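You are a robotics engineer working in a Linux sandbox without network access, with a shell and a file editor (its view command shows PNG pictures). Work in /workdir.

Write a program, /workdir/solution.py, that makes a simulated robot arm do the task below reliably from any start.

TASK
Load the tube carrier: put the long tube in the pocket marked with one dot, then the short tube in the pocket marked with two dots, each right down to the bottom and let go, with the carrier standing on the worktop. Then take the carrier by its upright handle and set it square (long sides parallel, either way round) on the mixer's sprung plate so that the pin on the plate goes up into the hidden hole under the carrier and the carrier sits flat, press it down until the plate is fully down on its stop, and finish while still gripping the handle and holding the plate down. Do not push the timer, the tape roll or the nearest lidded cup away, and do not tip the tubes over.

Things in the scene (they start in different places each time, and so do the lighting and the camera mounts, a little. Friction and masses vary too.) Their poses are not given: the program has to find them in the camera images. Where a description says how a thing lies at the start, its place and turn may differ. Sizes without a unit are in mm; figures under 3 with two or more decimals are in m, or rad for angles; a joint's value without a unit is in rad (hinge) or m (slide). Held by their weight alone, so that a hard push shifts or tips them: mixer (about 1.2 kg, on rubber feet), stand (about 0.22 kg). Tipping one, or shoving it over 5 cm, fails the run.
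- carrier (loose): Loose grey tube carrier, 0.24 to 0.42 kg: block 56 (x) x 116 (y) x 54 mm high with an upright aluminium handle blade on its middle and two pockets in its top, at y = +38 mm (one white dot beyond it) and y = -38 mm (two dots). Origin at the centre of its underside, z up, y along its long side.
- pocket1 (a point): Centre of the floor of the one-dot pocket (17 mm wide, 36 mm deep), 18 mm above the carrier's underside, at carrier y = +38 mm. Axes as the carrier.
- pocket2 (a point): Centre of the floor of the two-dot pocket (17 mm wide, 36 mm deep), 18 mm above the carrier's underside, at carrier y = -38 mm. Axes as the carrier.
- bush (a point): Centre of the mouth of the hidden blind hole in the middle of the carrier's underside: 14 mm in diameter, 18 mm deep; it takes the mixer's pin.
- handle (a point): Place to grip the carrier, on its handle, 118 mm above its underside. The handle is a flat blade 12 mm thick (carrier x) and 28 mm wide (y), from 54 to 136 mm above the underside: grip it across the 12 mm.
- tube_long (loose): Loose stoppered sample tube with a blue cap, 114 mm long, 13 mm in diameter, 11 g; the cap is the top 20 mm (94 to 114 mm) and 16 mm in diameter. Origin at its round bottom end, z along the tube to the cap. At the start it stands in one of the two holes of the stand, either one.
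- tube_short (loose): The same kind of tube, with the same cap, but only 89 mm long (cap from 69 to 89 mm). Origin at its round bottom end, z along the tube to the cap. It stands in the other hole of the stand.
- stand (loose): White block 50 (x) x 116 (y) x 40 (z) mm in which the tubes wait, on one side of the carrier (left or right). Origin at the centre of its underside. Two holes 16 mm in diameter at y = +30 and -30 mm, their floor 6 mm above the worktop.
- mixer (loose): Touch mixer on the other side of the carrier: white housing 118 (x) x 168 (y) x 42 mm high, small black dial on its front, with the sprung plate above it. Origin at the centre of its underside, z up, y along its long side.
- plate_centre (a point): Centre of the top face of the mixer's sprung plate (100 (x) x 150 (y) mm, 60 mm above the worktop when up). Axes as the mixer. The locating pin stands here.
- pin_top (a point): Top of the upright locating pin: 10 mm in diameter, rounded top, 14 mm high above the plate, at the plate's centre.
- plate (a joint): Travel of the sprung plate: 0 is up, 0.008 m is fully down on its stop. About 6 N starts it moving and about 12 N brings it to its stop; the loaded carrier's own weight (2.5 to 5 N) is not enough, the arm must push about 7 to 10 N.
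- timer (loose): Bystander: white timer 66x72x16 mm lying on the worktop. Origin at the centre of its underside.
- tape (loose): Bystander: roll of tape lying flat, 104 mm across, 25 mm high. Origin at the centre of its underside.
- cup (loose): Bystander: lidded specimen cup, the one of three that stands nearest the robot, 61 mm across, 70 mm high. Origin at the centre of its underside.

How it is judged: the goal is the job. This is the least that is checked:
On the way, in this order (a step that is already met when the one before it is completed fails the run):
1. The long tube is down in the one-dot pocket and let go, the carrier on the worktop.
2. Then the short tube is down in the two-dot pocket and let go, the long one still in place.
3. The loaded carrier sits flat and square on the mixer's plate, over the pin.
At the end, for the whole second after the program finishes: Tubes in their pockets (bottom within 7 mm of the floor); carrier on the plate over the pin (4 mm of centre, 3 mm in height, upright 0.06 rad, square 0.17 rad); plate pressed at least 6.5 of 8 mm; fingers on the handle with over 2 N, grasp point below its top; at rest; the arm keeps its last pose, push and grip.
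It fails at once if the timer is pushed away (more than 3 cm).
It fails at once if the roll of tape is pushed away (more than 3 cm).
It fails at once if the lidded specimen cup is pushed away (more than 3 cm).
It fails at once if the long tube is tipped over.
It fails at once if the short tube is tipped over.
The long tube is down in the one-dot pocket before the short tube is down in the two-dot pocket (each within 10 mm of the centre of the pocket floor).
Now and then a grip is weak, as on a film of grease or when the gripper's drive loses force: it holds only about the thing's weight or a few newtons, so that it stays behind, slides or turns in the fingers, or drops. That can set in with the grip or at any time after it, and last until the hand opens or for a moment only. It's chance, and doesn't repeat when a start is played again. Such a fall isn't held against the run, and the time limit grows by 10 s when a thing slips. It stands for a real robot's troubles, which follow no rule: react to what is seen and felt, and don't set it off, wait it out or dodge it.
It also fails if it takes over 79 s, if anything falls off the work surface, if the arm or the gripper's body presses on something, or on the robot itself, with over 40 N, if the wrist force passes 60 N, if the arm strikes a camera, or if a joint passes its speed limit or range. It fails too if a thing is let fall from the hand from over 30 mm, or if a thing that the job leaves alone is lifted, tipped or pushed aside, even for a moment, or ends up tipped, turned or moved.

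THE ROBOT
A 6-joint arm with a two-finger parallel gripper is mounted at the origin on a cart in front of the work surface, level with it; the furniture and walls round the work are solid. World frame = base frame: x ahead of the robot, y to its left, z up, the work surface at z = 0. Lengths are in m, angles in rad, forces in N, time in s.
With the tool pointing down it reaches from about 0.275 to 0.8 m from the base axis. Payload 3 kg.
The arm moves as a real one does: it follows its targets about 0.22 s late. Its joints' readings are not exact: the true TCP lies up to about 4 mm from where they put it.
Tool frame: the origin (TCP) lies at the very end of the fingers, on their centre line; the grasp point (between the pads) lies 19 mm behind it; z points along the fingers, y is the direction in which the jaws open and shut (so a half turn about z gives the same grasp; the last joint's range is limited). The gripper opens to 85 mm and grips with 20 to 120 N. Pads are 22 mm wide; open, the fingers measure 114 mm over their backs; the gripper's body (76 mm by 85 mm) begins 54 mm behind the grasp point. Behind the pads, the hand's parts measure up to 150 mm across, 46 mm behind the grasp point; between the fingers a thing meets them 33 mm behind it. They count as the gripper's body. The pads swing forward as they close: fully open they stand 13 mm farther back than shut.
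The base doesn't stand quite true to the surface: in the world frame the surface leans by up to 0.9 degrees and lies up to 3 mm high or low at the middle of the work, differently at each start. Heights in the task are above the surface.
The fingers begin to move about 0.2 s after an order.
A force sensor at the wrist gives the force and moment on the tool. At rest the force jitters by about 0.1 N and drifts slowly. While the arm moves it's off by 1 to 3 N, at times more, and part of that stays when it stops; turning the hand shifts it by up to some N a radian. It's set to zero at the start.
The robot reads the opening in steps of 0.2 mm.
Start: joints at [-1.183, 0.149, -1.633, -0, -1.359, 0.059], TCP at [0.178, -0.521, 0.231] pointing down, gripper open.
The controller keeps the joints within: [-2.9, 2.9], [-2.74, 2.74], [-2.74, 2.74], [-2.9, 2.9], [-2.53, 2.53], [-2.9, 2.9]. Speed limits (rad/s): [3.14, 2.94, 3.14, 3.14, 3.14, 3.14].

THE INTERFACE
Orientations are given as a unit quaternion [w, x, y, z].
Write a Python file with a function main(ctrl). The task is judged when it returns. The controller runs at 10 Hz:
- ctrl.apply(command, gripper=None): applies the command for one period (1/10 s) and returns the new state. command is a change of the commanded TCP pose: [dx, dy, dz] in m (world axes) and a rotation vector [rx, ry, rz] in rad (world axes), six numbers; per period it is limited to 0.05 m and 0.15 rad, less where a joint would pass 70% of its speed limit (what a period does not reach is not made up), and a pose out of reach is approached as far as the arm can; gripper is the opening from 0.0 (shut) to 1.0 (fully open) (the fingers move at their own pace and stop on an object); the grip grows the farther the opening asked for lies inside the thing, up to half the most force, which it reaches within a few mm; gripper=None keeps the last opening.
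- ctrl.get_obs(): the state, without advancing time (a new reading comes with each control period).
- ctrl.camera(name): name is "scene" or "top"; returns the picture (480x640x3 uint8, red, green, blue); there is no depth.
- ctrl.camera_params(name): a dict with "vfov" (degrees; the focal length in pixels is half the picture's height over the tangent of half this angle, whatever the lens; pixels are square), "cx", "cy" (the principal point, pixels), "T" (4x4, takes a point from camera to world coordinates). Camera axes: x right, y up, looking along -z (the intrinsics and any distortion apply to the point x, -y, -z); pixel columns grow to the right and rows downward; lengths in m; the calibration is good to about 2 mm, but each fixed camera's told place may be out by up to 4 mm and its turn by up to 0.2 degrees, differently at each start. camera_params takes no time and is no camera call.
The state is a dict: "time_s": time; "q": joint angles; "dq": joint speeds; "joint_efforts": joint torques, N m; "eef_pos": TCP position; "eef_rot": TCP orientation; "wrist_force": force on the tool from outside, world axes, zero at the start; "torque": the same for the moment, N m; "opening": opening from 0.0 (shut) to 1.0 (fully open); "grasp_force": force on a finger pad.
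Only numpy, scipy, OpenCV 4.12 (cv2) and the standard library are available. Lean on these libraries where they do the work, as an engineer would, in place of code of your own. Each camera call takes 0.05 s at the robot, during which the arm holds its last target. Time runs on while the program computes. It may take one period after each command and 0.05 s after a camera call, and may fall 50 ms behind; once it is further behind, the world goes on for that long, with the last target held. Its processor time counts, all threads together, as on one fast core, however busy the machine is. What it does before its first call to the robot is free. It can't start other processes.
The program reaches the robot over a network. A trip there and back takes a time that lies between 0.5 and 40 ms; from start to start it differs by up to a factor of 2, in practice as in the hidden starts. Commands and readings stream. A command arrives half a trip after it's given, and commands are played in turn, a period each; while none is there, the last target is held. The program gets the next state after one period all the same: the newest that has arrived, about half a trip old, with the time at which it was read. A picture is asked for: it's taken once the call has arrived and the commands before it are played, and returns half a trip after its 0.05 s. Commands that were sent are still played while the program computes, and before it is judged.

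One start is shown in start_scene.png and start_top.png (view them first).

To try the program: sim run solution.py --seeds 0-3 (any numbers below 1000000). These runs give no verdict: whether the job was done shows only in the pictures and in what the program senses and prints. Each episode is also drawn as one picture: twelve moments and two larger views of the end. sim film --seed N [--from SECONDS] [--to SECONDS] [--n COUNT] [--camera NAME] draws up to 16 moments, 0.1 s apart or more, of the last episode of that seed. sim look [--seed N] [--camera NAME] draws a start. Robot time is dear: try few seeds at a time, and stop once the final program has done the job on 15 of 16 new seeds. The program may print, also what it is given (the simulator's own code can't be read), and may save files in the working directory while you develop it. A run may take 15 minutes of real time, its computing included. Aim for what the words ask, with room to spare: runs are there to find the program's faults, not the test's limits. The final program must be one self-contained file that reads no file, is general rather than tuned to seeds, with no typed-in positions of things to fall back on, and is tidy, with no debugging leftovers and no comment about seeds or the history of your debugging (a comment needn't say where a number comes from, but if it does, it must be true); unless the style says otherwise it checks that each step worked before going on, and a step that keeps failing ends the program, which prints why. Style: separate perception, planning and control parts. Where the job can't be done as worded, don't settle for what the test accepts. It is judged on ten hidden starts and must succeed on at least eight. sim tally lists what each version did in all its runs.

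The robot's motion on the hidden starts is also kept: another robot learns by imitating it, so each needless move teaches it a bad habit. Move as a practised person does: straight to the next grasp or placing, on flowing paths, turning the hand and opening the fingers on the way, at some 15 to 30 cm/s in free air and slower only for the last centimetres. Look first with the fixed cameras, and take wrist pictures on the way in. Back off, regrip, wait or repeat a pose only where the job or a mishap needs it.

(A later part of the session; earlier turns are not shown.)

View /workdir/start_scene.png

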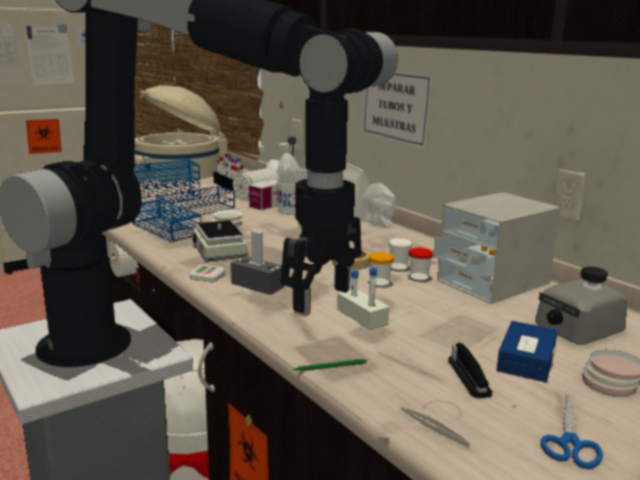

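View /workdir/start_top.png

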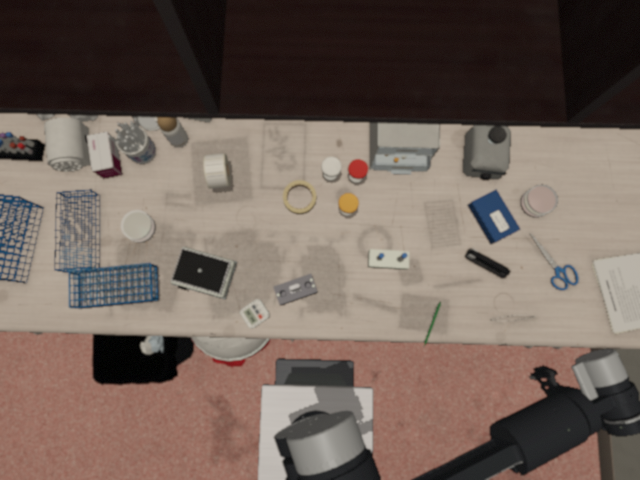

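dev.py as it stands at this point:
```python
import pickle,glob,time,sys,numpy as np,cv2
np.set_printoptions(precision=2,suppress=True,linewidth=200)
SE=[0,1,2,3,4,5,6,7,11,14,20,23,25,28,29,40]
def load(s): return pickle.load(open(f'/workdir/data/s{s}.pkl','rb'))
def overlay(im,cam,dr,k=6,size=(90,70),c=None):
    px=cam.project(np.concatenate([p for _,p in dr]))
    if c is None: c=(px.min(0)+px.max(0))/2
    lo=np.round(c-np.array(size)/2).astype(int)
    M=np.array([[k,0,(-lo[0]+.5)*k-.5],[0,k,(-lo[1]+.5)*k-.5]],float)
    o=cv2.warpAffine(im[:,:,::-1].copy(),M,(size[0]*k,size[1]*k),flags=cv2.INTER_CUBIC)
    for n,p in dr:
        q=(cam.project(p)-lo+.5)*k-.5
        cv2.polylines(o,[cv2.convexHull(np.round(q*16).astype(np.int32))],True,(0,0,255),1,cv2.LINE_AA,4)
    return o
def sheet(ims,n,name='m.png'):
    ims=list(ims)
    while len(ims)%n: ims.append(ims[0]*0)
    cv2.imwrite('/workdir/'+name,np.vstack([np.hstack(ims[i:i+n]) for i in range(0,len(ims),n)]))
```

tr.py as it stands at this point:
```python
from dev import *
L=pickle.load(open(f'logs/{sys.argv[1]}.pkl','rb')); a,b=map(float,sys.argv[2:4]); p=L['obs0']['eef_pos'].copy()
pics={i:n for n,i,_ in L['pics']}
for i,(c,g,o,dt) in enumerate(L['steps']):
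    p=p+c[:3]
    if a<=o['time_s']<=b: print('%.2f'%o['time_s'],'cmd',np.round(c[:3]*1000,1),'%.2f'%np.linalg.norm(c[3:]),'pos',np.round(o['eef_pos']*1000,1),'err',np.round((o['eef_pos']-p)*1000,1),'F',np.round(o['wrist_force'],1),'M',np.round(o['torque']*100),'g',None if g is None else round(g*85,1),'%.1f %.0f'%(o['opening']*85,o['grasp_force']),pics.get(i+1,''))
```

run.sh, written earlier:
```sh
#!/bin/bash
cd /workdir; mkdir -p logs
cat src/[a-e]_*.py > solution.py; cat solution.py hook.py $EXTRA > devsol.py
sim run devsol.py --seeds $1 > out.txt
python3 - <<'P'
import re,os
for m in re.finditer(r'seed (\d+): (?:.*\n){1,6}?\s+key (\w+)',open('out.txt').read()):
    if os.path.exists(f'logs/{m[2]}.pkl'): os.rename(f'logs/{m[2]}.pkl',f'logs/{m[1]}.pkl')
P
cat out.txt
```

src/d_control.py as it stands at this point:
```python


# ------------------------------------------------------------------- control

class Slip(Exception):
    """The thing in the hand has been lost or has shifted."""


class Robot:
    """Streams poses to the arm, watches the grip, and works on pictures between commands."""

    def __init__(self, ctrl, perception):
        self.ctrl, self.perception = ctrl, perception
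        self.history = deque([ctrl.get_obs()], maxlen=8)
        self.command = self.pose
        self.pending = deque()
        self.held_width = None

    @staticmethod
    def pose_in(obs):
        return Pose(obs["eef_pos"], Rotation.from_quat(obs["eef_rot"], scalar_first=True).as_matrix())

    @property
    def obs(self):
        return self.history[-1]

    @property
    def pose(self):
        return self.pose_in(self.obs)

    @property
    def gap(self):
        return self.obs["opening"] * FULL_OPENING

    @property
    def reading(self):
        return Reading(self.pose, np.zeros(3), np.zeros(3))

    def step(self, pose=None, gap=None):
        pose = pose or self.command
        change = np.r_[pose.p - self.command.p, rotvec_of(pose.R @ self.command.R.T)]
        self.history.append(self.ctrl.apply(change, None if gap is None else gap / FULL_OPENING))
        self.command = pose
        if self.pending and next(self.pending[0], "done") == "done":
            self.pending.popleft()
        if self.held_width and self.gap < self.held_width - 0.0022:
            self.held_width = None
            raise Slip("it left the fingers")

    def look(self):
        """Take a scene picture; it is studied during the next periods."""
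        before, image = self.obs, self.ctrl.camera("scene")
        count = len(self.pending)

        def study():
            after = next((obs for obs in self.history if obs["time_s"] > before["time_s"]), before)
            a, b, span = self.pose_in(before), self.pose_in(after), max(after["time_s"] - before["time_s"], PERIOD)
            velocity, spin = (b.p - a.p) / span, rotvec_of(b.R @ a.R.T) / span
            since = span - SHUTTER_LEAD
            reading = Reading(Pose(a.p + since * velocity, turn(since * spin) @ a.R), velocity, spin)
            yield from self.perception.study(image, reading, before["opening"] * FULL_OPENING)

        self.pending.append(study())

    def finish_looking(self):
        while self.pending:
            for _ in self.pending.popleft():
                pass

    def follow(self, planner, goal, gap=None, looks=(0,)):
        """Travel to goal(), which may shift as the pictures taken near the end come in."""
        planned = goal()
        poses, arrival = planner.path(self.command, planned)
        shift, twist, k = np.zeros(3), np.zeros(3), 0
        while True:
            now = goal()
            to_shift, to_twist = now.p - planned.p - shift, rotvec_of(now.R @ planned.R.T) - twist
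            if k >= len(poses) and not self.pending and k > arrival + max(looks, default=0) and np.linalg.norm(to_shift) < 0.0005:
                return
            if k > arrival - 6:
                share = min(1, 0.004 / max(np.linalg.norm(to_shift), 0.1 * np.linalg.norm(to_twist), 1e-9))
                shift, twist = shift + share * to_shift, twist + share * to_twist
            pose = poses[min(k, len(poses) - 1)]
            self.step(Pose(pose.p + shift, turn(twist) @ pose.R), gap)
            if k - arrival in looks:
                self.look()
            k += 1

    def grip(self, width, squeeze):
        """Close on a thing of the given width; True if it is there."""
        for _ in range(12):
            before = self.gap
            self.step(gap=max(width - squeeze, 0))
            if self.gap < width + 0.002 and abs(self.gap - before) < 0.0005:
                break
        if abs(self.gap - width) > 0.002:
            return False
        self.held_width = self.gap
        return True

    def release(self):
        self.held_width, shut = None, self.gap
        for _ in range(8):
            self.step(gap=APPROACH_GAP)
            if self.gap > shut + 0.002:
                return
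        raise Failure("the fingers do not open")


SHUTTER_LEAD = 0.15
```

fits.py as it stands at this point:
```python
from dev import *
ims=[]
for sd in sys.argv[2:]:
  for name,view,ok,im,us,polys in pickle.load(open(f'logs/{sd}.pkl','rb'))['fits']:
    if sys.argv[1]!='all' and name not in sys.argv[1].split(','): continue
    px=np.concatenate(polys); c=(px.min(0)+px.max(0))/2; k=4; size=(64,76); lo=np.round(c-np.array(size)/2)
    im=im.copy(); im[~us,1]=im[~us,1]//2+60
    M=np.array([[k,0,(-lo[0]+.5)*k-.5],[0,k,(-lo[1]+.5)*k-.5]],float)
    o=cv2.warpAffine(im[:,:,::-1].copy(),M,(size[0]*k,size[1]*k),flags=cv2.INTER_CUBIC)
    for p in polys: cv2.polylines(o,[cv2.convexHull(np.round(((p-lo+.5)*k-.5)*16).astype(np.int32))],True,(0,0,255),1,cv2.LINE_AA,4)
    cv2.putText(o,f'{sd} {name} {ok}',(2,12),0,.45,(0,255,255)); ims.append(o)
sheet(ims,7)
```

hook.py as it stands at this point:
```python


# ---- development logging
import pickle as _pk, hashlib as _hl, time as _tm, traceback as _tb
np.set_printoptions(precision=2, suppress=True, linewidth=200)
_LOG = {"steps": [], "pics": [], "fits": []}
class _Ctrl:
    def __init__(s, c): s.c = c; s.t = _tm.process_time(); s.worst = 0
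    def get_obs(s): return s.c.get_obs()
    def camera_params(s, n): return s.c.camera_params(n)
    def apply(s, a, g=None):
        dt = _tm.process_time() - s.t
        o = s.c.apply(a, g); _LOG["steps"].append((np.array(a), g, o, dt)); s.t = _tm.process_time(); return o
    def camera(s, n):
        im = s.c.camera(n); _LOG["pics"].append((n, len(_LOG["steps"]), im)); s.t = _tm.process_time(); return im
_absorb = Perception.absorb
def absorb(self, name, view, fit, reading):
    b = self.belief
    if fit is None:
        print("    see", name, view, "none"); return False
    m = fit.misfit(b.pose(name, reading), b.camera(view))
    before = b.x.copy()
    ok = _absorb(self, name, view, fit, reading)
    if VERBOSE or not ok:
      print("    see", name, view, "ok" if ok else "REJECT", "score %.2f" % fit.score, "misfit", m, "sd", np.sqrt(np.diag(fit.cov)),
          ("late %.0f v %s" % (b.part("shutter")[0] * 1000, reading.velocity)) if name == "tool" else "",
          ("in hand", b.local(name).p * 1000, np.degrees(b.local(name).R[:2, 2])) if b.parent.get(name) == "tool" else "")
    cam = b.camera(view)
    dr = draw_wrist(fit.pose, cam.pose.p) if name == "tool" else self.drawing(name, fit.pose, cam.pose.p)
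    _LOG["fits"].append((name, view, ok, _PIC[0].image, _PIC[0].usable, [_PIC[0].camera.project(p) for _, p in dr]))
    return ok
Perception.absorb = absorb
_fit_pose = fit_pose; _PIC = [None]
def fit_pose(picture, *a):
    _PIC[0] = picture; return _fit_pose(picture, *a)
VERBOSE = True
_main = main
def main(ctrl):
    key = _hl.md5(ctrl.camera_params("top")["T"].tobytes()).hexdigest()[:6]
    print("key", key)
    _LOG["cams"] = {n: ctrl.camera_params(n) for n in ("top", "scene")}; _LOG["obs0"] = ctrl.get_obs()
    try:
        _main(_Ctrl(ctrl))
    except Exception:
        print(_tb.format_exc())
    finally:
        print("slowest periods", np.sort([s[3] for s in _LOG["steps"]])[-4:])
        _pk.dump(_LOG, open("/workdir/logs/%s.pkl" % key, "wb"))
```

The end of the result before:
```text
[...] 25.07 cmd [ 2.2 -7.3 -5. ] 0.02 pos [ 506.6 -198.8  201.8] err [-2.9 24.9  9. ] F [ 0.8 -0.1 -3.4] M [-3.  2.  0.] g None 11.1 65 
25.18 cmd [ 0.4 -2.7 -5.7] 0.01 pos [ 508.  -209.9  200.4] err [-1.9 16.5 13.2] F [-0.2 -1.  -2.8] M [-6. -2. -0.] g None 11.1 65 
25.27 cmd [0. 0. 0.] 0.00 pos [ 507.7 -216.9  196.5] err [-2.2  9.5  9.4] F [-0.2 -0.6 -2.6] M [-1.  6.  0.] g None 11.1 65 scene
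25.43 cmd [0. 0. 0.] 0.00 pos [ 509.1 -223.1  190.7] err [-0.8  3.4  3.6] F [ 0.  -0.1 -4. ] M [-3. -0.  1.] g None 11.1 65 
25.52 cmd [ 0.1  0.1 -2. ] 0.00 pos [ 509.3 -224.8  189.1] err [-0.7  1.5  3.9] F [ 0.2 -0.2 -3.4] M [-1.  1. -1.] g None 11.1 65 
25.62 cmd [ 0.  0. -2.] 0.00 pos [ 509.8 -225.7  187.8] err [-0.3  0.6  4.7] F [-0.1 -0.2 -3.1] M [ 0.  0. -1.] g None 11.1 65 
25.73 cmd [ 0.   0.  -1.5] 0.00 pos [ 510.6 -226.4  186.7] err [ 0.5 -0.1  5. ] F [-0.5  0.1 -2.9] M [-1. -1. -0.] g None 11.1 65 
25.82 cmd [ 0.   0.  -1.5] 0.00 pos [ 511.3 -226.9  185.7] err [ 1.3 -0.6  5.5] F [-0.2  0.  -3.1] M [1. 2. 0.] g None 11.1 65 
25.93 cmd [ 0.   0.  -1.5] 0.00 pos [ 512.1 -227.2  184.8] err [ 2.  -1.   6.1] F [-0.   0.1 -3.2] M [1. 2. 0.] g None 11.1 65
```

```bash
cd /workdir; python3 - <<'E'
s=open('src/d_control.py').read()
s=s[:s.index('    def grip(')]
s=s.replace("        count = len(self.pending)\n","")
s=s.replace('''    """Streams poses to the arm, watches the grip, and works on pictures between commands."""
''','''    """Streams poses to the arm, watches the grip, and works on pictures between commands."""
    SHUTTER_LEAD = 0.153  # a picture is this much older than the first reading after it
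''').replace("span - SHUTTER_LEAD","span - self.SHUTTER_LEAD")
s=s.replace('''        if self.held_width and self.gap < self.held_width - 0.0022:
            self.held_width = None
''','''        if self.held_width and self.gap < self.held_width - 0.001 and self.obs["grasp_force"] < 1:
            self.held_width = None
''')
s+='''    def grip(self, width, squeeze):
        """Close on a thing of the given width, once the arm has nearly arrived."""
        for _ in range(3):
            if np.linalg.norm(self.pose.p - self.command.p) > 0.008:
                self.step()
        for _ in range(15):
            before = self.gap
            self.step(gap=max(width - squeeze, 0))
            if self.gap < width + 0.002 and abs(self.gap - before) < 0.0005:
                break
        if not width - squeeze + 0.001 < self.gap < width + 0.002:
            raise Slip("the fingers did not close on it")
        self.held_width = self.gap

    def release(self):
        self.held_width, shut = None, self.gap
        for _ in range(8):
            self.step(gap=APPROACH_GAP)
            if self.gap > min(shut + 0.002, APPROACH_GAP - 0.002):
                return
        raise Failure("the fingers do not open")


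class Descent:
    """Lowers a held thing along the line aim(height), giving way to sideways contact."""

    def __init__(self, robot, aim):
        self.robot, self.aim = robot, aim
        self.aside = np.zeros(3)
        self.ordered = (robot.command.p - aim(0).p)[2]
        self.free = []

    @property
    def height(self):
        return (self.robot.pose.p - self.aim(0).p)[2]

    @property
    def force(self):
        return self.robot.obs["wrist_force"] - np.mean(self.free[-4:], axis=0)

    def go(self, height):
        self.ordered = height
        self.robot.step(self.aim(height).shifted(self.aside))

    def approach(self, height):
        """Come down through free air, and note what the force sensor reads there."""
        for k in range(20):
            off_line = np.linalg.norm((self.robot.pose.p - self.robot.command.p)[:2]) > 0.0015
            if self.ordered <= height and k >= 3 and not off_line and not self.robot.pending:
                return
            self.go(max(self.ordered - 0.003, height))
            self.free.append(self.robot.obs["wrist_force"])

    def feel(self, speed):
        sideways = self.force * (1, 1, 0)
        excess = np.linalg.norm(sideways) - 0.9
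        if excess > 0:
            self.aside += unit(sideways) * min(0.0003 * excess, 0.0008)
        self.go(self.ordered - speed * PERIOD)

    def until_touch(self, speed, lowest, touch=2.5):
        """Go down at speed(ordered height); the height at which something is touched, or None."""
        while self.ordered > lowest:
            self.feel(speed(self.ordered))
            if self.force[2] > touch:
                return self.height
        return None
'''
open('src/d_control.py','w').write(s)
E
cat > src/e_job.py <<'E'


# ----------------------------------------------------------------------- job

class Job:
    def __init__(self, ctrl):
        self.perception = Perception({name: Camera.from_params(ctrl.camera_params(name)) for name in ("top", "scene")})
        self.belief = self.perception.belief
        self.planner, self.robot = Planner(self.belief), Robot(ctrl, self.perception)

    def run(self):
        self.perception.survey(self.robot.ctrl.camera("top"))
        self.robot.look()
        self.robot.finish_looking()
        for name in TUBE_LENGTH:
            self.pick_tube(name)
            self.insert_tube(name)
        self.pick_carrier()
        self.seat_carrier()

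    def pick_tube(self, name):
        robot = self.robot
        robot.follow(self.planner, lambda: self.planner.tube_grasp(name), APPROACH_GAP)
        robot.grip(2 * CAP_RADIUS, 0.005)
        self.belief.gripped(name, robot.reading)
        self.perception.nudged("stand")

    def insert_tube(self, name):
        robot, depth = self.robot, CARRIER[2] - POCKET_FLOOR
        robot.follow(self.planner, lambda: self.planner.tube_over_pocket(name, depth + 0.014), looks=(-3, 1))
        descent = Descent(robot, lambda height: self.planner.tube_over_pocket(name, height))
        descent.approach(depth + 0.001)
        touched = descent.until_touch(lambda h: 0.016 if h > depth - 0.009 else 0.045 if h > 0.008 else 0.009, -0.007)
        print("touch", touched, descent.aside * 1000, descent.force, robot.obs["time_s"])
        descent.go(descent.height + 0.0003)
        robot.release()
        self.belief.put(name, "carrier", Pose((0, POCKET_Y[name], POCKET_FLOOR), np.eye(3)), Perception.IN_A_HOLE)
        self.perception.nudged("carrier")

    def pick_carrier(self):
        robot = self.robot
        robot.follow(self.planner, self.planner.handle_grasp, APPROACH_GAP)
        robot.grip(HANDLE[0], HANDLE[0])
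        self.belief.gripped("carrier", robot.reading)

    def seat_carrier(self):
        robot = self.robot
        robot.follow(self.planner, lambda: self.planner.carrier_over_plate(PIN_HEIGHT + 0.012), looks=(-3, 1))
        descent = Descent(robot, self.planner.carrier_over_plate)
        descent.approach(PIN_HEIGHT + 0.001)
        touched = descent.until_touch(lambda h: 0.02, -0.01)
        print("touch", touched, descent.aside * 1000, descent.force, robot.obs["time_s"])
        while descent.force[2] < 14 and descent.ordered > touched - 0.016:
            descent.feel(0.015 if descent.ordered > touched - 0.006 else 0.006)
        descent.go(descent.height - 0.0012)
        for _ in range(6):
            descent.go(descent.ordered - 0.00002 * (18 - descent.force[2]))
            print("press", descent.height, descent.force)


def main(ctrl):
    Job(ctrl).run()
E
cat > ev.py <<'E'
from dev import *
for sd in sys.argv[1:]:
    L=pickle.load(open(f'logs/{sd}.pkl','rb')); g=None; n=0; out=[]
    for c,gg,o,dt in L['steps']:
        if gg is not None and gg!=g: g=gg; n=0
        n+=1
        if g is not None and g<.2 and n>5 and o['grasp_force']<30: out.append('%.1f:%.1fN/%.1f/z%.0f'%(o['time_s'],o['grasp_force'],o['opening']*85,o['eef_pos'][2]*1000))
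    print(sd,' '.join(out))
E
sed -i 's/^VERBOSE = True/VERBOSE = False/' hook.py; ./run.sh 1-6; python3 ev.py 1 2 3 4 5 6
```

```text
seed 1: ran (27.44 s, 0.26 s of it while the program computed)
  peaks (forces smoothed over 0.04 s; joint_speed as a share of its limit): {'wrist_N': 14.67, 'joint_speed': 0.38}
  printed:
    key 2ad8a1
        see carrier scene none
    touch -0.0008856897502877437 [0. 0. 0.] [-0.34 -0.27 11.25] 9.625
        see short scene REJECT score 0.41 misfit [ 7.34  3.58 -0.58] sd [0.53 0.85 0.93]  ('in hand', array([-0.12,  0.02, 71.71]), array([-0.03,  0.01]))
    touch -0.0003611720276256586 [0. 0. 0.] [-0.28  0.17  9.94] 18.0833
    touch -0.00020012714546890908 [0. 0. 0.] [ 0.54 -0.65  5.32] 24.5417
    press -0.008041852596672061 [-2.18 -2.43 16.17]
    press -0.008022776784539526 [-2.28 -2.43 16.14]
    press -0.008019498633393185 [-2.19 -2.37 16.07]
    press -0.008022576616000282 [-2.22 -2.36 16.28]
    press -0.008020099407648973 [-2.23 -2.44 16.17]
    press -0.008050075563671266 [-2.17 -2.46 16.06]
    slowest periods [0.03 0.04 0.04 0.06]
seed 2: ran (6.82 s, 0.27 s of it while the program computed)
  peaks (forces smoothed over 0.04 s; joint_speed as a share of its limit): {'wrist_N': 10.3, 'joint_speed': 0.31}
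  printed:
    key 61e1f7
        see carrier scene none
        see mixer scene none
    Traceback (most recent call last):
      File "/workdir/devsol.py", line 1053, in main
        _main(_Ctrl(ctrl))
        ~~~~~^^^^^^^^^^^^^
      File "/workdir/devsol.py", line 1010, in main
        Job(ctrl).run()
        ~~~~~~~~~~~~~^^
      File "/workdir/devsol.py", line 965, in run
        self.insert_tube(name)
        ~~~~~~~~~~~~~~~~^^^^^^
      File "/workdir/devsol.py", line 978, in insert_tube
        robot.follow(self.planner, lambda: self.planner.tube_over_pocket(name, depth + 0.014), looks=(-3, 1))
        ~~~~~~~~~~~~^^^^^^^^^^^^^^^^^^^^^^^^^^^^^^^^^^^^^^^^^^^^^^^^^^^^^^^^^^^^^^^^^^^^^^^^^^^^^^^^^^^^^^^^^
      File "/workdir/devsol.py", line 877, in follow
        self.step(Pose(pose.p + shift, turn(twist) @ pose.R), gap)
        ~~~~~~~~~^^^^^^^^^^^^^^^^^^^^^^^^^^^^^^^^^^^^^^^^^^^^^^^^^
      File "/workdir/devsol.py", line 842, in step
        raise Slip("it left the fingers")
    program.Slip: it left the fingers
    
    slowest periods [0.01 0.01 0.02 0.04]
seed 3: ran (5.37 s, 0.31 s of it while the program computed)
  peaks (forces smoothed over 0.04 s; joint_speed as a share of its limit): {'wrist_N': 9.32, 'joint_speed': 0.39}
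  printed:
    key 80fc4d
    Traceback (most recent call last):
      File "/workdir/devsol.py", line 1053, in main
        _main(_Ctrl(ctrl))
        ~~~~~^^^^^^^^^^^^^
      File "/workdir/devsol.py", line 1010, in main
        Job(ctrl).run()
        ~~~~~~~~~~~~~^^
      File "/workdir/devsol.py", line 965, in run
        self.insert_tube(name)
        ~~~~~~~~~~~~~~~~^^^^^^
      File "/workdir/devsol.py", line 978, in insert_tube
        robot.follow(self.planner, lambda: self.planner.tube_over_pocket(name, depth + 0.014), looks=(-3, 1))
        ~~~~~~~~~~~~^^^^^^^^^^^^^^^^^^^^^^^^^^^^^^^^^^^^^^^^^^^^^^^^^^^^^^^^^^^^^^^^^^^^^^^^^^^^^^^^^^^^^^^^^
      File "/workdir/devsol.py", line 877, in follow
        self.step(Pose(pose.p + shift, turn(twist) @ pose.R), gap)
        ~~~~~~~~~^^^^^^^^^^^^^^^^^^^^^^^^^^^^^^^^^^^^^^^^^^^^^^^^^
      File "/workdir/devsol.py", line 842, in step
        raise Slip("it left the fingers")
    program.Slip: it left the fingers
    
    slowest periods [0.   0.01 0.02 0.08]
seed 4: ran (28.22 s, 0.26 s of it while the program computed)
  peaks (forces smoothed over 0.04 s; joint_speed as a share of its limit): {'wrist_N': 16.84, 'joint_speed': 0.3}
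  printed:
    key c1777e
        see carrier scene none
        see stand scene none
    touch -0.0002701830025508001 [0. 0. 0.] [-0.63  0.41 11.27] 10.1167
    touch -0.00031865600725812515 [0. 0. 0.] [-0.5   0.29 11.7 ] 19.375
    touch -0.0016645544688609626 [0. 0. 0.] [-0.92 -0.57  5.63] 25.625
    press -0.008718483306720703 [-1.4   0.34 16.51]
    press -0.008725908734041332 [-1.41  0.26 16.52]
    press -0.008707523340429929 [-1.39  0.32 16.64]
    press -0.00871978625698483 [-1.48  0.37 16.63]
    press -0.008738301244948649 [-1.42  0.4  16.57]
    press -0.008711963916159998 [-1.43  0.35 16.61]
    slowest periods [0.03 0.04 0.04 0.05]
seed 5: ran (27.72 s, 0.25 s of it while the program computed)
  peaks (forces smoothed over 0.04 s; joint_speed as a share of its limit): {'wrist_N': 18.83, 'joint_speed': 0.37}
  printed:
    key 62a08e
        see carrier scene none
    touch -0.00024831645760477195 [0. 0. 0.] [-0.59 -0.1  13.14] 9.3167
    touch 0.0008597589465792338 [0. 0. 0.] [-0.66  0.22 12.91] 17.9667
    touch -0.0003470256880396816 [0.36 1.34 0.  ] [-0.01 -0.73  5.63] 24.825
    press -0.008203396212141917 [-2.6  -0.42 16.06]
    press -0.008197347288450285 [-2.72 -0.62 16.07]
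    press -0.008180075935117354 [-2.78 -0.58 16.01]
    press -0.008205412251995031 [-2.6  -0.63 16.1 ]
    press -0.008204762172723479 [-2.66 -0.59 16.09]
    press -0.008187835286831119 [-2.58 -0.54 16.09]
    slowest periods [0.04 0.04 0.04 0.05]
seed 6: ran (28.93 s, 0.25 s of it while the program computed)
  peaks (forces smoothed over 0.04 s; joint_speed as a share of its limit): {'wrist_N': 17.34, 'joint_speed': 0.39}
  printed:
    key 3f4466
        see carrier scene none
    touch -0.00011862312055864466 [0.01 0.01 0.  ] [-1.11 -0.16 13.2 ] 10.4167
    touch 0.0004082622929966889 [0. 0. 0.] [-0.51 -0.6   8.33] 19.675
    touch -0.0017511531508574707 [0. 0. 0.] [-0.21  0.91  5.74] 26.2333
    press -0.00894306303875217 [-0.94  1.87 18.97]
    press -0.00889155618573123 [-1.1   1.89 18.96]
    press -0.008918647271502572 [-0.98  1.86 18.96]
    press -0.008887203238598124 [-1.05  1.95 18.85]
    press -0.008903583160728229 [-1.1   1.79 18.92]
    press -0.008927618536510779 [-1.06  1.91 19.04]
    slowest periods [0.03 0.04 0.05 0.05]
seed 1 drawn, picture: /workdir/pics/film_26_1.png
seed 2 drawn, picture: /workdir/pics/film_26_2.png
seed 3 drawn, picture: /workdir/pics/film_26_3.png
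seed 4 drawn, picture: /workdir/pics/film_26_4.png
seed 5 drawn, picture: /workdir/pics/film_26_5.png
seed 6 drawn, picture: /workdir/pics/film_26_6.png
6 run
1 
2 5.1:3.1N/15.9/z100 5.2:0.3N/16.2/z100 5.3:0.1N/16.2/z106 5.4:0.0N/15.9/z123 5.5:0.0N/11.1/z142
3 3.6:23.1N/15.0/z94 3.7:0.8N/16.2/z94 3.8:0.5N/16.2/z94 3.9:0.1N/16.6/z98 4.0:0.3N/15.9/z113 4.1:0.0N/10.9/z131
4 
5 
6
```

```bash
cd /workdir; python3 fits.py long,short 1 4 5 6; python3 tr.py 2 4.6 5.6;  python3 tr.py 3 3.2 4.2; python3 tr.py 5 22.8 26
```

View /workdir/m.png

View /workdir/pics/film_26_3.png

```text
4.62 cmd [0. 0. 0.] 0.00 pos [494.  254.5 101. ] err [0.6 0.  2. ] F [-0.  -0.3  0.3] M [ 1. -0. -1.] g 11.0 38.1 0 
4.72 cmd [0. 0. 0.] 0.00 pos [493.8 254.5 100.5] err [0.4 0.1 1.5] F [ 0.2 -0.3  0.3] M [-0. -0.  0.] g 11.0 24.7 0 
4.83 cmd [0. 0. 0.] 0.00 pos [493.8 254.5 100.3] err [0.4 0.  1.3] F [-0.5  0.1 11.5] M [ 1. 18.  1.] g 11.0 13.9 58 
4.92 cmd [0. 0. 0.] 0.00 pos [493.8 254.5 100.3] err [0.4 0.  1.3] F [-0.6 -0.  10.5] M [ 4. 20.  0.] g 11.0 13.9 58 
5.03 cmd [0.  0.  3.4] 0.00 pos [493.6 254.5 100.2] err [ 0.3 -0.  -2.2] F [ 0.3 -0.1  0.7] M [ 1. -2. -1.] g None 13.9 59 
5.12 cmd [0.  0.  8.8] 0.00 pos [493.6 254.5 100.2] err [  0.3  -0.  -11.1] F [ 0.2 -0.1  0.1] M [-0. -1. -0.] g None 15.9 3 
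5.22 cmd [ 0.   0.  14.3] 0.00 pos [492.4 253.7 100.3] err [ -1.   -0.7 -25.2] F [ 0.3 -0.1 -1.2] M [ 1. -2. -0.] g None 16.2 0 
5.33 cmd [ 0.   0.  17.7] 0.00 pos [489.2 251.9 106.4] err [ -4.2  -2.6 -36.8] F [ 0.1 -0.1 -1.7] M [-2.  2.  2.] g None 16.2 0 
5.42 cmd [ 0.   0.  17.7] 0.00 pos [490.9 252.9 122.6] err [ -2.5  -1.5 -38.3] F [-0.5  0.8 -0.3] M [-1.  0.  1.] g None 15.9 0 
5.53 cmd [ 0.   0.  14.3] 0.00 pos [492.8 254.1 141.6] err [ -0.5  -0.4 -33.5] F [-1.7 -0.1  0.4] M [-0. -2.  2.] g None 11.1 0 
3.27 cmd [0. 0. 0.] 0.00 pos [ 422.7 -187.4   93.8] err [ 0.2 -0.4  1.2] F [ 0.2 -0.4 -0.2] M [-1.  0. -0.] g 11.0 24.7 0 
3.37 cmd [0. 0. 0.] 0.00 pos [ 422.8 -187.4   93.7] err [ 0.3 -0.4  1.1] F [-0.3 -0.4  9.9] M [-0.  1. -0.] g 11.0 13.9 58 
3.47 cmd [0. 0. 0.] 0.00 pos [ 422.7 -187.4   93.7] err [ 0.2 -0.4  1.1] F [-0.3 -0.3  9.2] M [ 1.  1. -1.] g 11.0 13.9 58 
3.57 cmd [0.  0.  2.6] 0.00 pos [ 422.7 -187.4   93.6] err [ 0.2 -0.3 -1.6] F [ 0.1 -0.3  0.2] M [-1. -1.  0.] g None 15.0 23 
3.67 cmd [0.  0.  7.2] 0.00 pos [ 422.7 -187.4   93.6] err [ 0.2 -0.4 -8.8] F [-0.1 -0.3 -0.2] M [-1.  1.  1.] g None 16.2 1 
3.77 cmd [ 0.   0.  12.4] 0.00 pos [ 421.7 -187.    93.7] err [ -0.8  -0.  -21.1] F [ 0.6 -0.2 -0.3] M [-2. -2. -0.] g None 16.2 0 
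3.87 cmd [ 0.  0. 17.] 0.00 pos [ 418.  -185.6   98.4] err [ -4.5   1.4 -33.4] F [-0.7  0.5 -1.7] M [ 2.  3. -1.] g None 16.6 0 
3.97 cmd [ 0.   0.  19.6] 0.00 pos [ 419.4 -186.1  112.7] err [ -3.1   0.9 -38.8] F [-0.1 -0.7  0.1] M [-0.  1. -0.] g None 15.9 0 
4.07 cmd [ 0.   0.  19.6] 0.00 pos [ 421.4 -186.8  130.8] err [ -1.1   0.2 -40.3] F [ 0.6 -1.  -0.1] M [-1. -0. -0.] g None 10.9 0 
22.88 cmd [ 1.   2.5 -6. ] 0.00 pos [582.6 261.8 205. ] err [ -5.2 -11.9  15. ] F [-0.   0.2 -2.4] M [ 2. -6. -1.] g None 11.1 59 
22.98 cmd [0. 0. 0.] 0.00 pos [584.4 268.3 199.5] err [-3.4 -5.4  9.5] F [ 0.5  0.6 -3.3] M [ 4. -4. -1.] g None 11.1 59 scene
23.12 cmd [0. 0. 0.] 0.00 pos [584.7 271.7 192.4] err [-3.  -2.   2.4] F [-0.  -0.1 -2.9] M [-2.  0. -1.] g None 11.1 59 
23.23 cmd [-0.1  0.2 -3. ] 0.00 pos [586.1 273.  191.2] err [-1.5 -0.9  4.2] F [ 0.2 -0.1 -2.1] M [-0. -5. -1.] g None 11.1 59 
23.32 cmd [ 0.  0. -3.] 0.00 pos [586.9 273.7 190.2] err [-0.8 -0.3  6.3] F [-0.1 -0.  -2.6] M [-2. -1. -2.] g None 11.1 59 
23.43 cmd [ 0.  0. -3.] 0.00 pos [588.  274.5 188.8] err [0.3 0.5 7.8] F [ 0.4 -0.1 -2.5] M [ 1. -0. -1.] g None 11.1 59 
23.52 cmd [ 0.   0.  -1.8] 0.00 pos [589.5 274.7 187.3] err [1.8 0.7 8.2] F [-0.1  0.1 -2.4] M [-4. -1. -2.] g None 11.1 59 
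23.62 cmd [0. 0. 0.] 0.00 pos [590.1 275.1 185.5] err [2.5 1.1 6.3] F [-0.5 -0.2 -2.5] M [-1. -3. -0.] g None 11.1 59 
23.73 cmd [0. 0. 0.] 0.00 pos [589.1 274.6 182.6] err [1.4 0.6 3.4] F [-0.4 -0.2 -3.1] M [-2. -1. -1.] g None 11.1 59 
23.82 cmd [0. 0. 0.] 0.00 pos [588.3 274.3 181. ] err [0.7 0.2 1.8] F [ 0.3 -0.2 -3. ] M [-4. -2. -1.] g None 11.1 59 
23.93 cmd [ 0.  0. -2.] 0.00 pos [588.1 274.2 180.4] err [0.4 0.1 3.2] F [ 0.3 -0.2 -2.6] M [-2. -3. -1.] g None 11.1 59 
24.02 cmd [ 0.  0. -2.] 0.00 pos [588.  274.2 179.5] err [0.3 0.1 4.3] F [-0.  -0.6 -2.2] M [-2. -3. -1.] g None 11.1 59 
24.12 cmd [ 0.  0. -2.] 0.00 pos [587.9 274.  177.8] err [ 0.3 -0.1  4.7] F [ 0.2 -0.9 -2.5] M [-2. -1. -1.] g None 11.1 59 
24.23 cmd [ 0.  0. -2.] 0.00 pos [587.9 273.7 175.8] err [ 0.3 -0.5  4.7] F [-0.1  0.1 -2.6] M [-1. -2. -1.] g None 11.1 59 
24.32 cmd [ 0.  0. -2.] 0.00 pos [588.  273.7 173.9] err [ 0.4 -0.4  4.7] F [ 0.1  1.3 -1.8] M [35. -4. -1.] g None 11.1 59 
24.43 cmd [ 0.   0.2 -2. ] 0.00 pos [588.1 273.8 172. ] err [ 0.4 -0.5  4.8] F [ 0.5  2.1 -2. ] M [54. -4. -1.] g None 11.1 59 
24.52 cmd [ 0.1  0.4 -2. ] 0.00 pos [588.1 273.8 170. ] err [ 0.3 -1.   4.8] F [ 0.2  2.2 -2.3] M [66. -1. -0.] g None 11.1 59 
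24.62 cmd [ 0.1  0.4 -2. ] 0.00 pos [588.2 274.  168. ] err [ 0.3 -1.3  4.8] F [ 0.6  1.8 -2.4] M [56. -5. -2.] g None 11.1 59 
24.73 cmd [ 0.1  0.4 -2. ] 0.00 pos [587.9 274.4 165.8] err [-0.2 -1.2  4.7] F [ 0.4  0.2 -3. ] M [12. -6. -1.] g None 11.1 59 
24.82 cmd [ 0.  0. -2.] 0.00 pos [587.9 274.7 163.8] err [-0.2 -0.9  4.7] F [-0.2 -0.9  2.9] M [-13.   8.  -3.] g None 11.1 60 
24.93 cmd [ 0.   0.  -1.5] 0.00 pos [588.2 275.  162.5] err [ 0.2 -0.7  4.8] F [-0.8 -0.8  3.5] M [-15.  17.  -1.] g None 11.1 60 
25.02 cmd [-0.  -0.  -0.6] 0.00 pos [588.4 275.1 160.8] err [ 0.3 -0.5  3.7] F [-1.  -1.2  5. ] M [-21.  17.  -3.] g None 11.1 60 
25.12 cmd [-0.1 -0.1 -0.6] 0.00 pos [588.3 275.2 159.3] err [ 0.4 -0.4  2.9] F [-0.7 -1.3  6.1] M [-22.  15.  -3.] g None 11.1 60 
25.23 cmd [-0.  -0.1 -0.6] 0.00 pos [588.3 275.2 158.4] err [ 0.5 -0.3  2.6] F [-1.1 -1.2  6.2] M [-20.  20.  -5.] g None 11.1 60 
25.32 cmd [-0.1 -0.1 -0.6] 0.00 pos [588.3 275.2 157.9] err [ 0.5 -0.2  2.6] F [-1.3 -0.8  6.7] M [-16.  25.  -1.] g None 11.1 60 
25.43 cmd [-0.1 -0.1 -0.6] 0.00 pos [588.3 275.2 157.3] err [ 0.6 -0.2  2.6] F [-1.3 -0.3  7. ] M [-11.  24.  -2.] g None 11.1 60 
25.52 cmd [-0.1 -0.  -0.6] 0.00 pos [588.3 275.2 156.8] err [ 0.7 -0.2  2.7] F [-1.2 -0.2  7.3] M [-5. 25. -1.] g None 11.1 60 
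25.62 cmd [-0.   0.  -0.6] 0.00 pos [588.3 275.2 156.3] err [ 0.7 -0.2  2.8] F [-1.4  0.   8. ] M [-3. 26.  0.] g None 11.1 60 
25.73 cmd [-0.1  0.  -0.6] 0.00 pos [588.3 275.2 156. ] err [ 0.9 -0.2  3.1] F [-2.  -0.1 12.9] M [-5. 46. -1.] g None 11.1 61 
25.82 cmd [-0.  -0.   1.9] 0.00 pos [588.4 275.2 156. ] err [ 0.9 -0.1  1.2] F [-2.8 -0.8 13.4] M [-15.  62.   0.] g None 11.1 61 
25.93 cmd [ 0.  0. -0.] 0.00 pos [588.4 275.2 156. ] err [ 0.9 -0.1  1.2] F [-2.8 -0.6 13.3] M [-14.  62.   0.] g None 11.1 61
```

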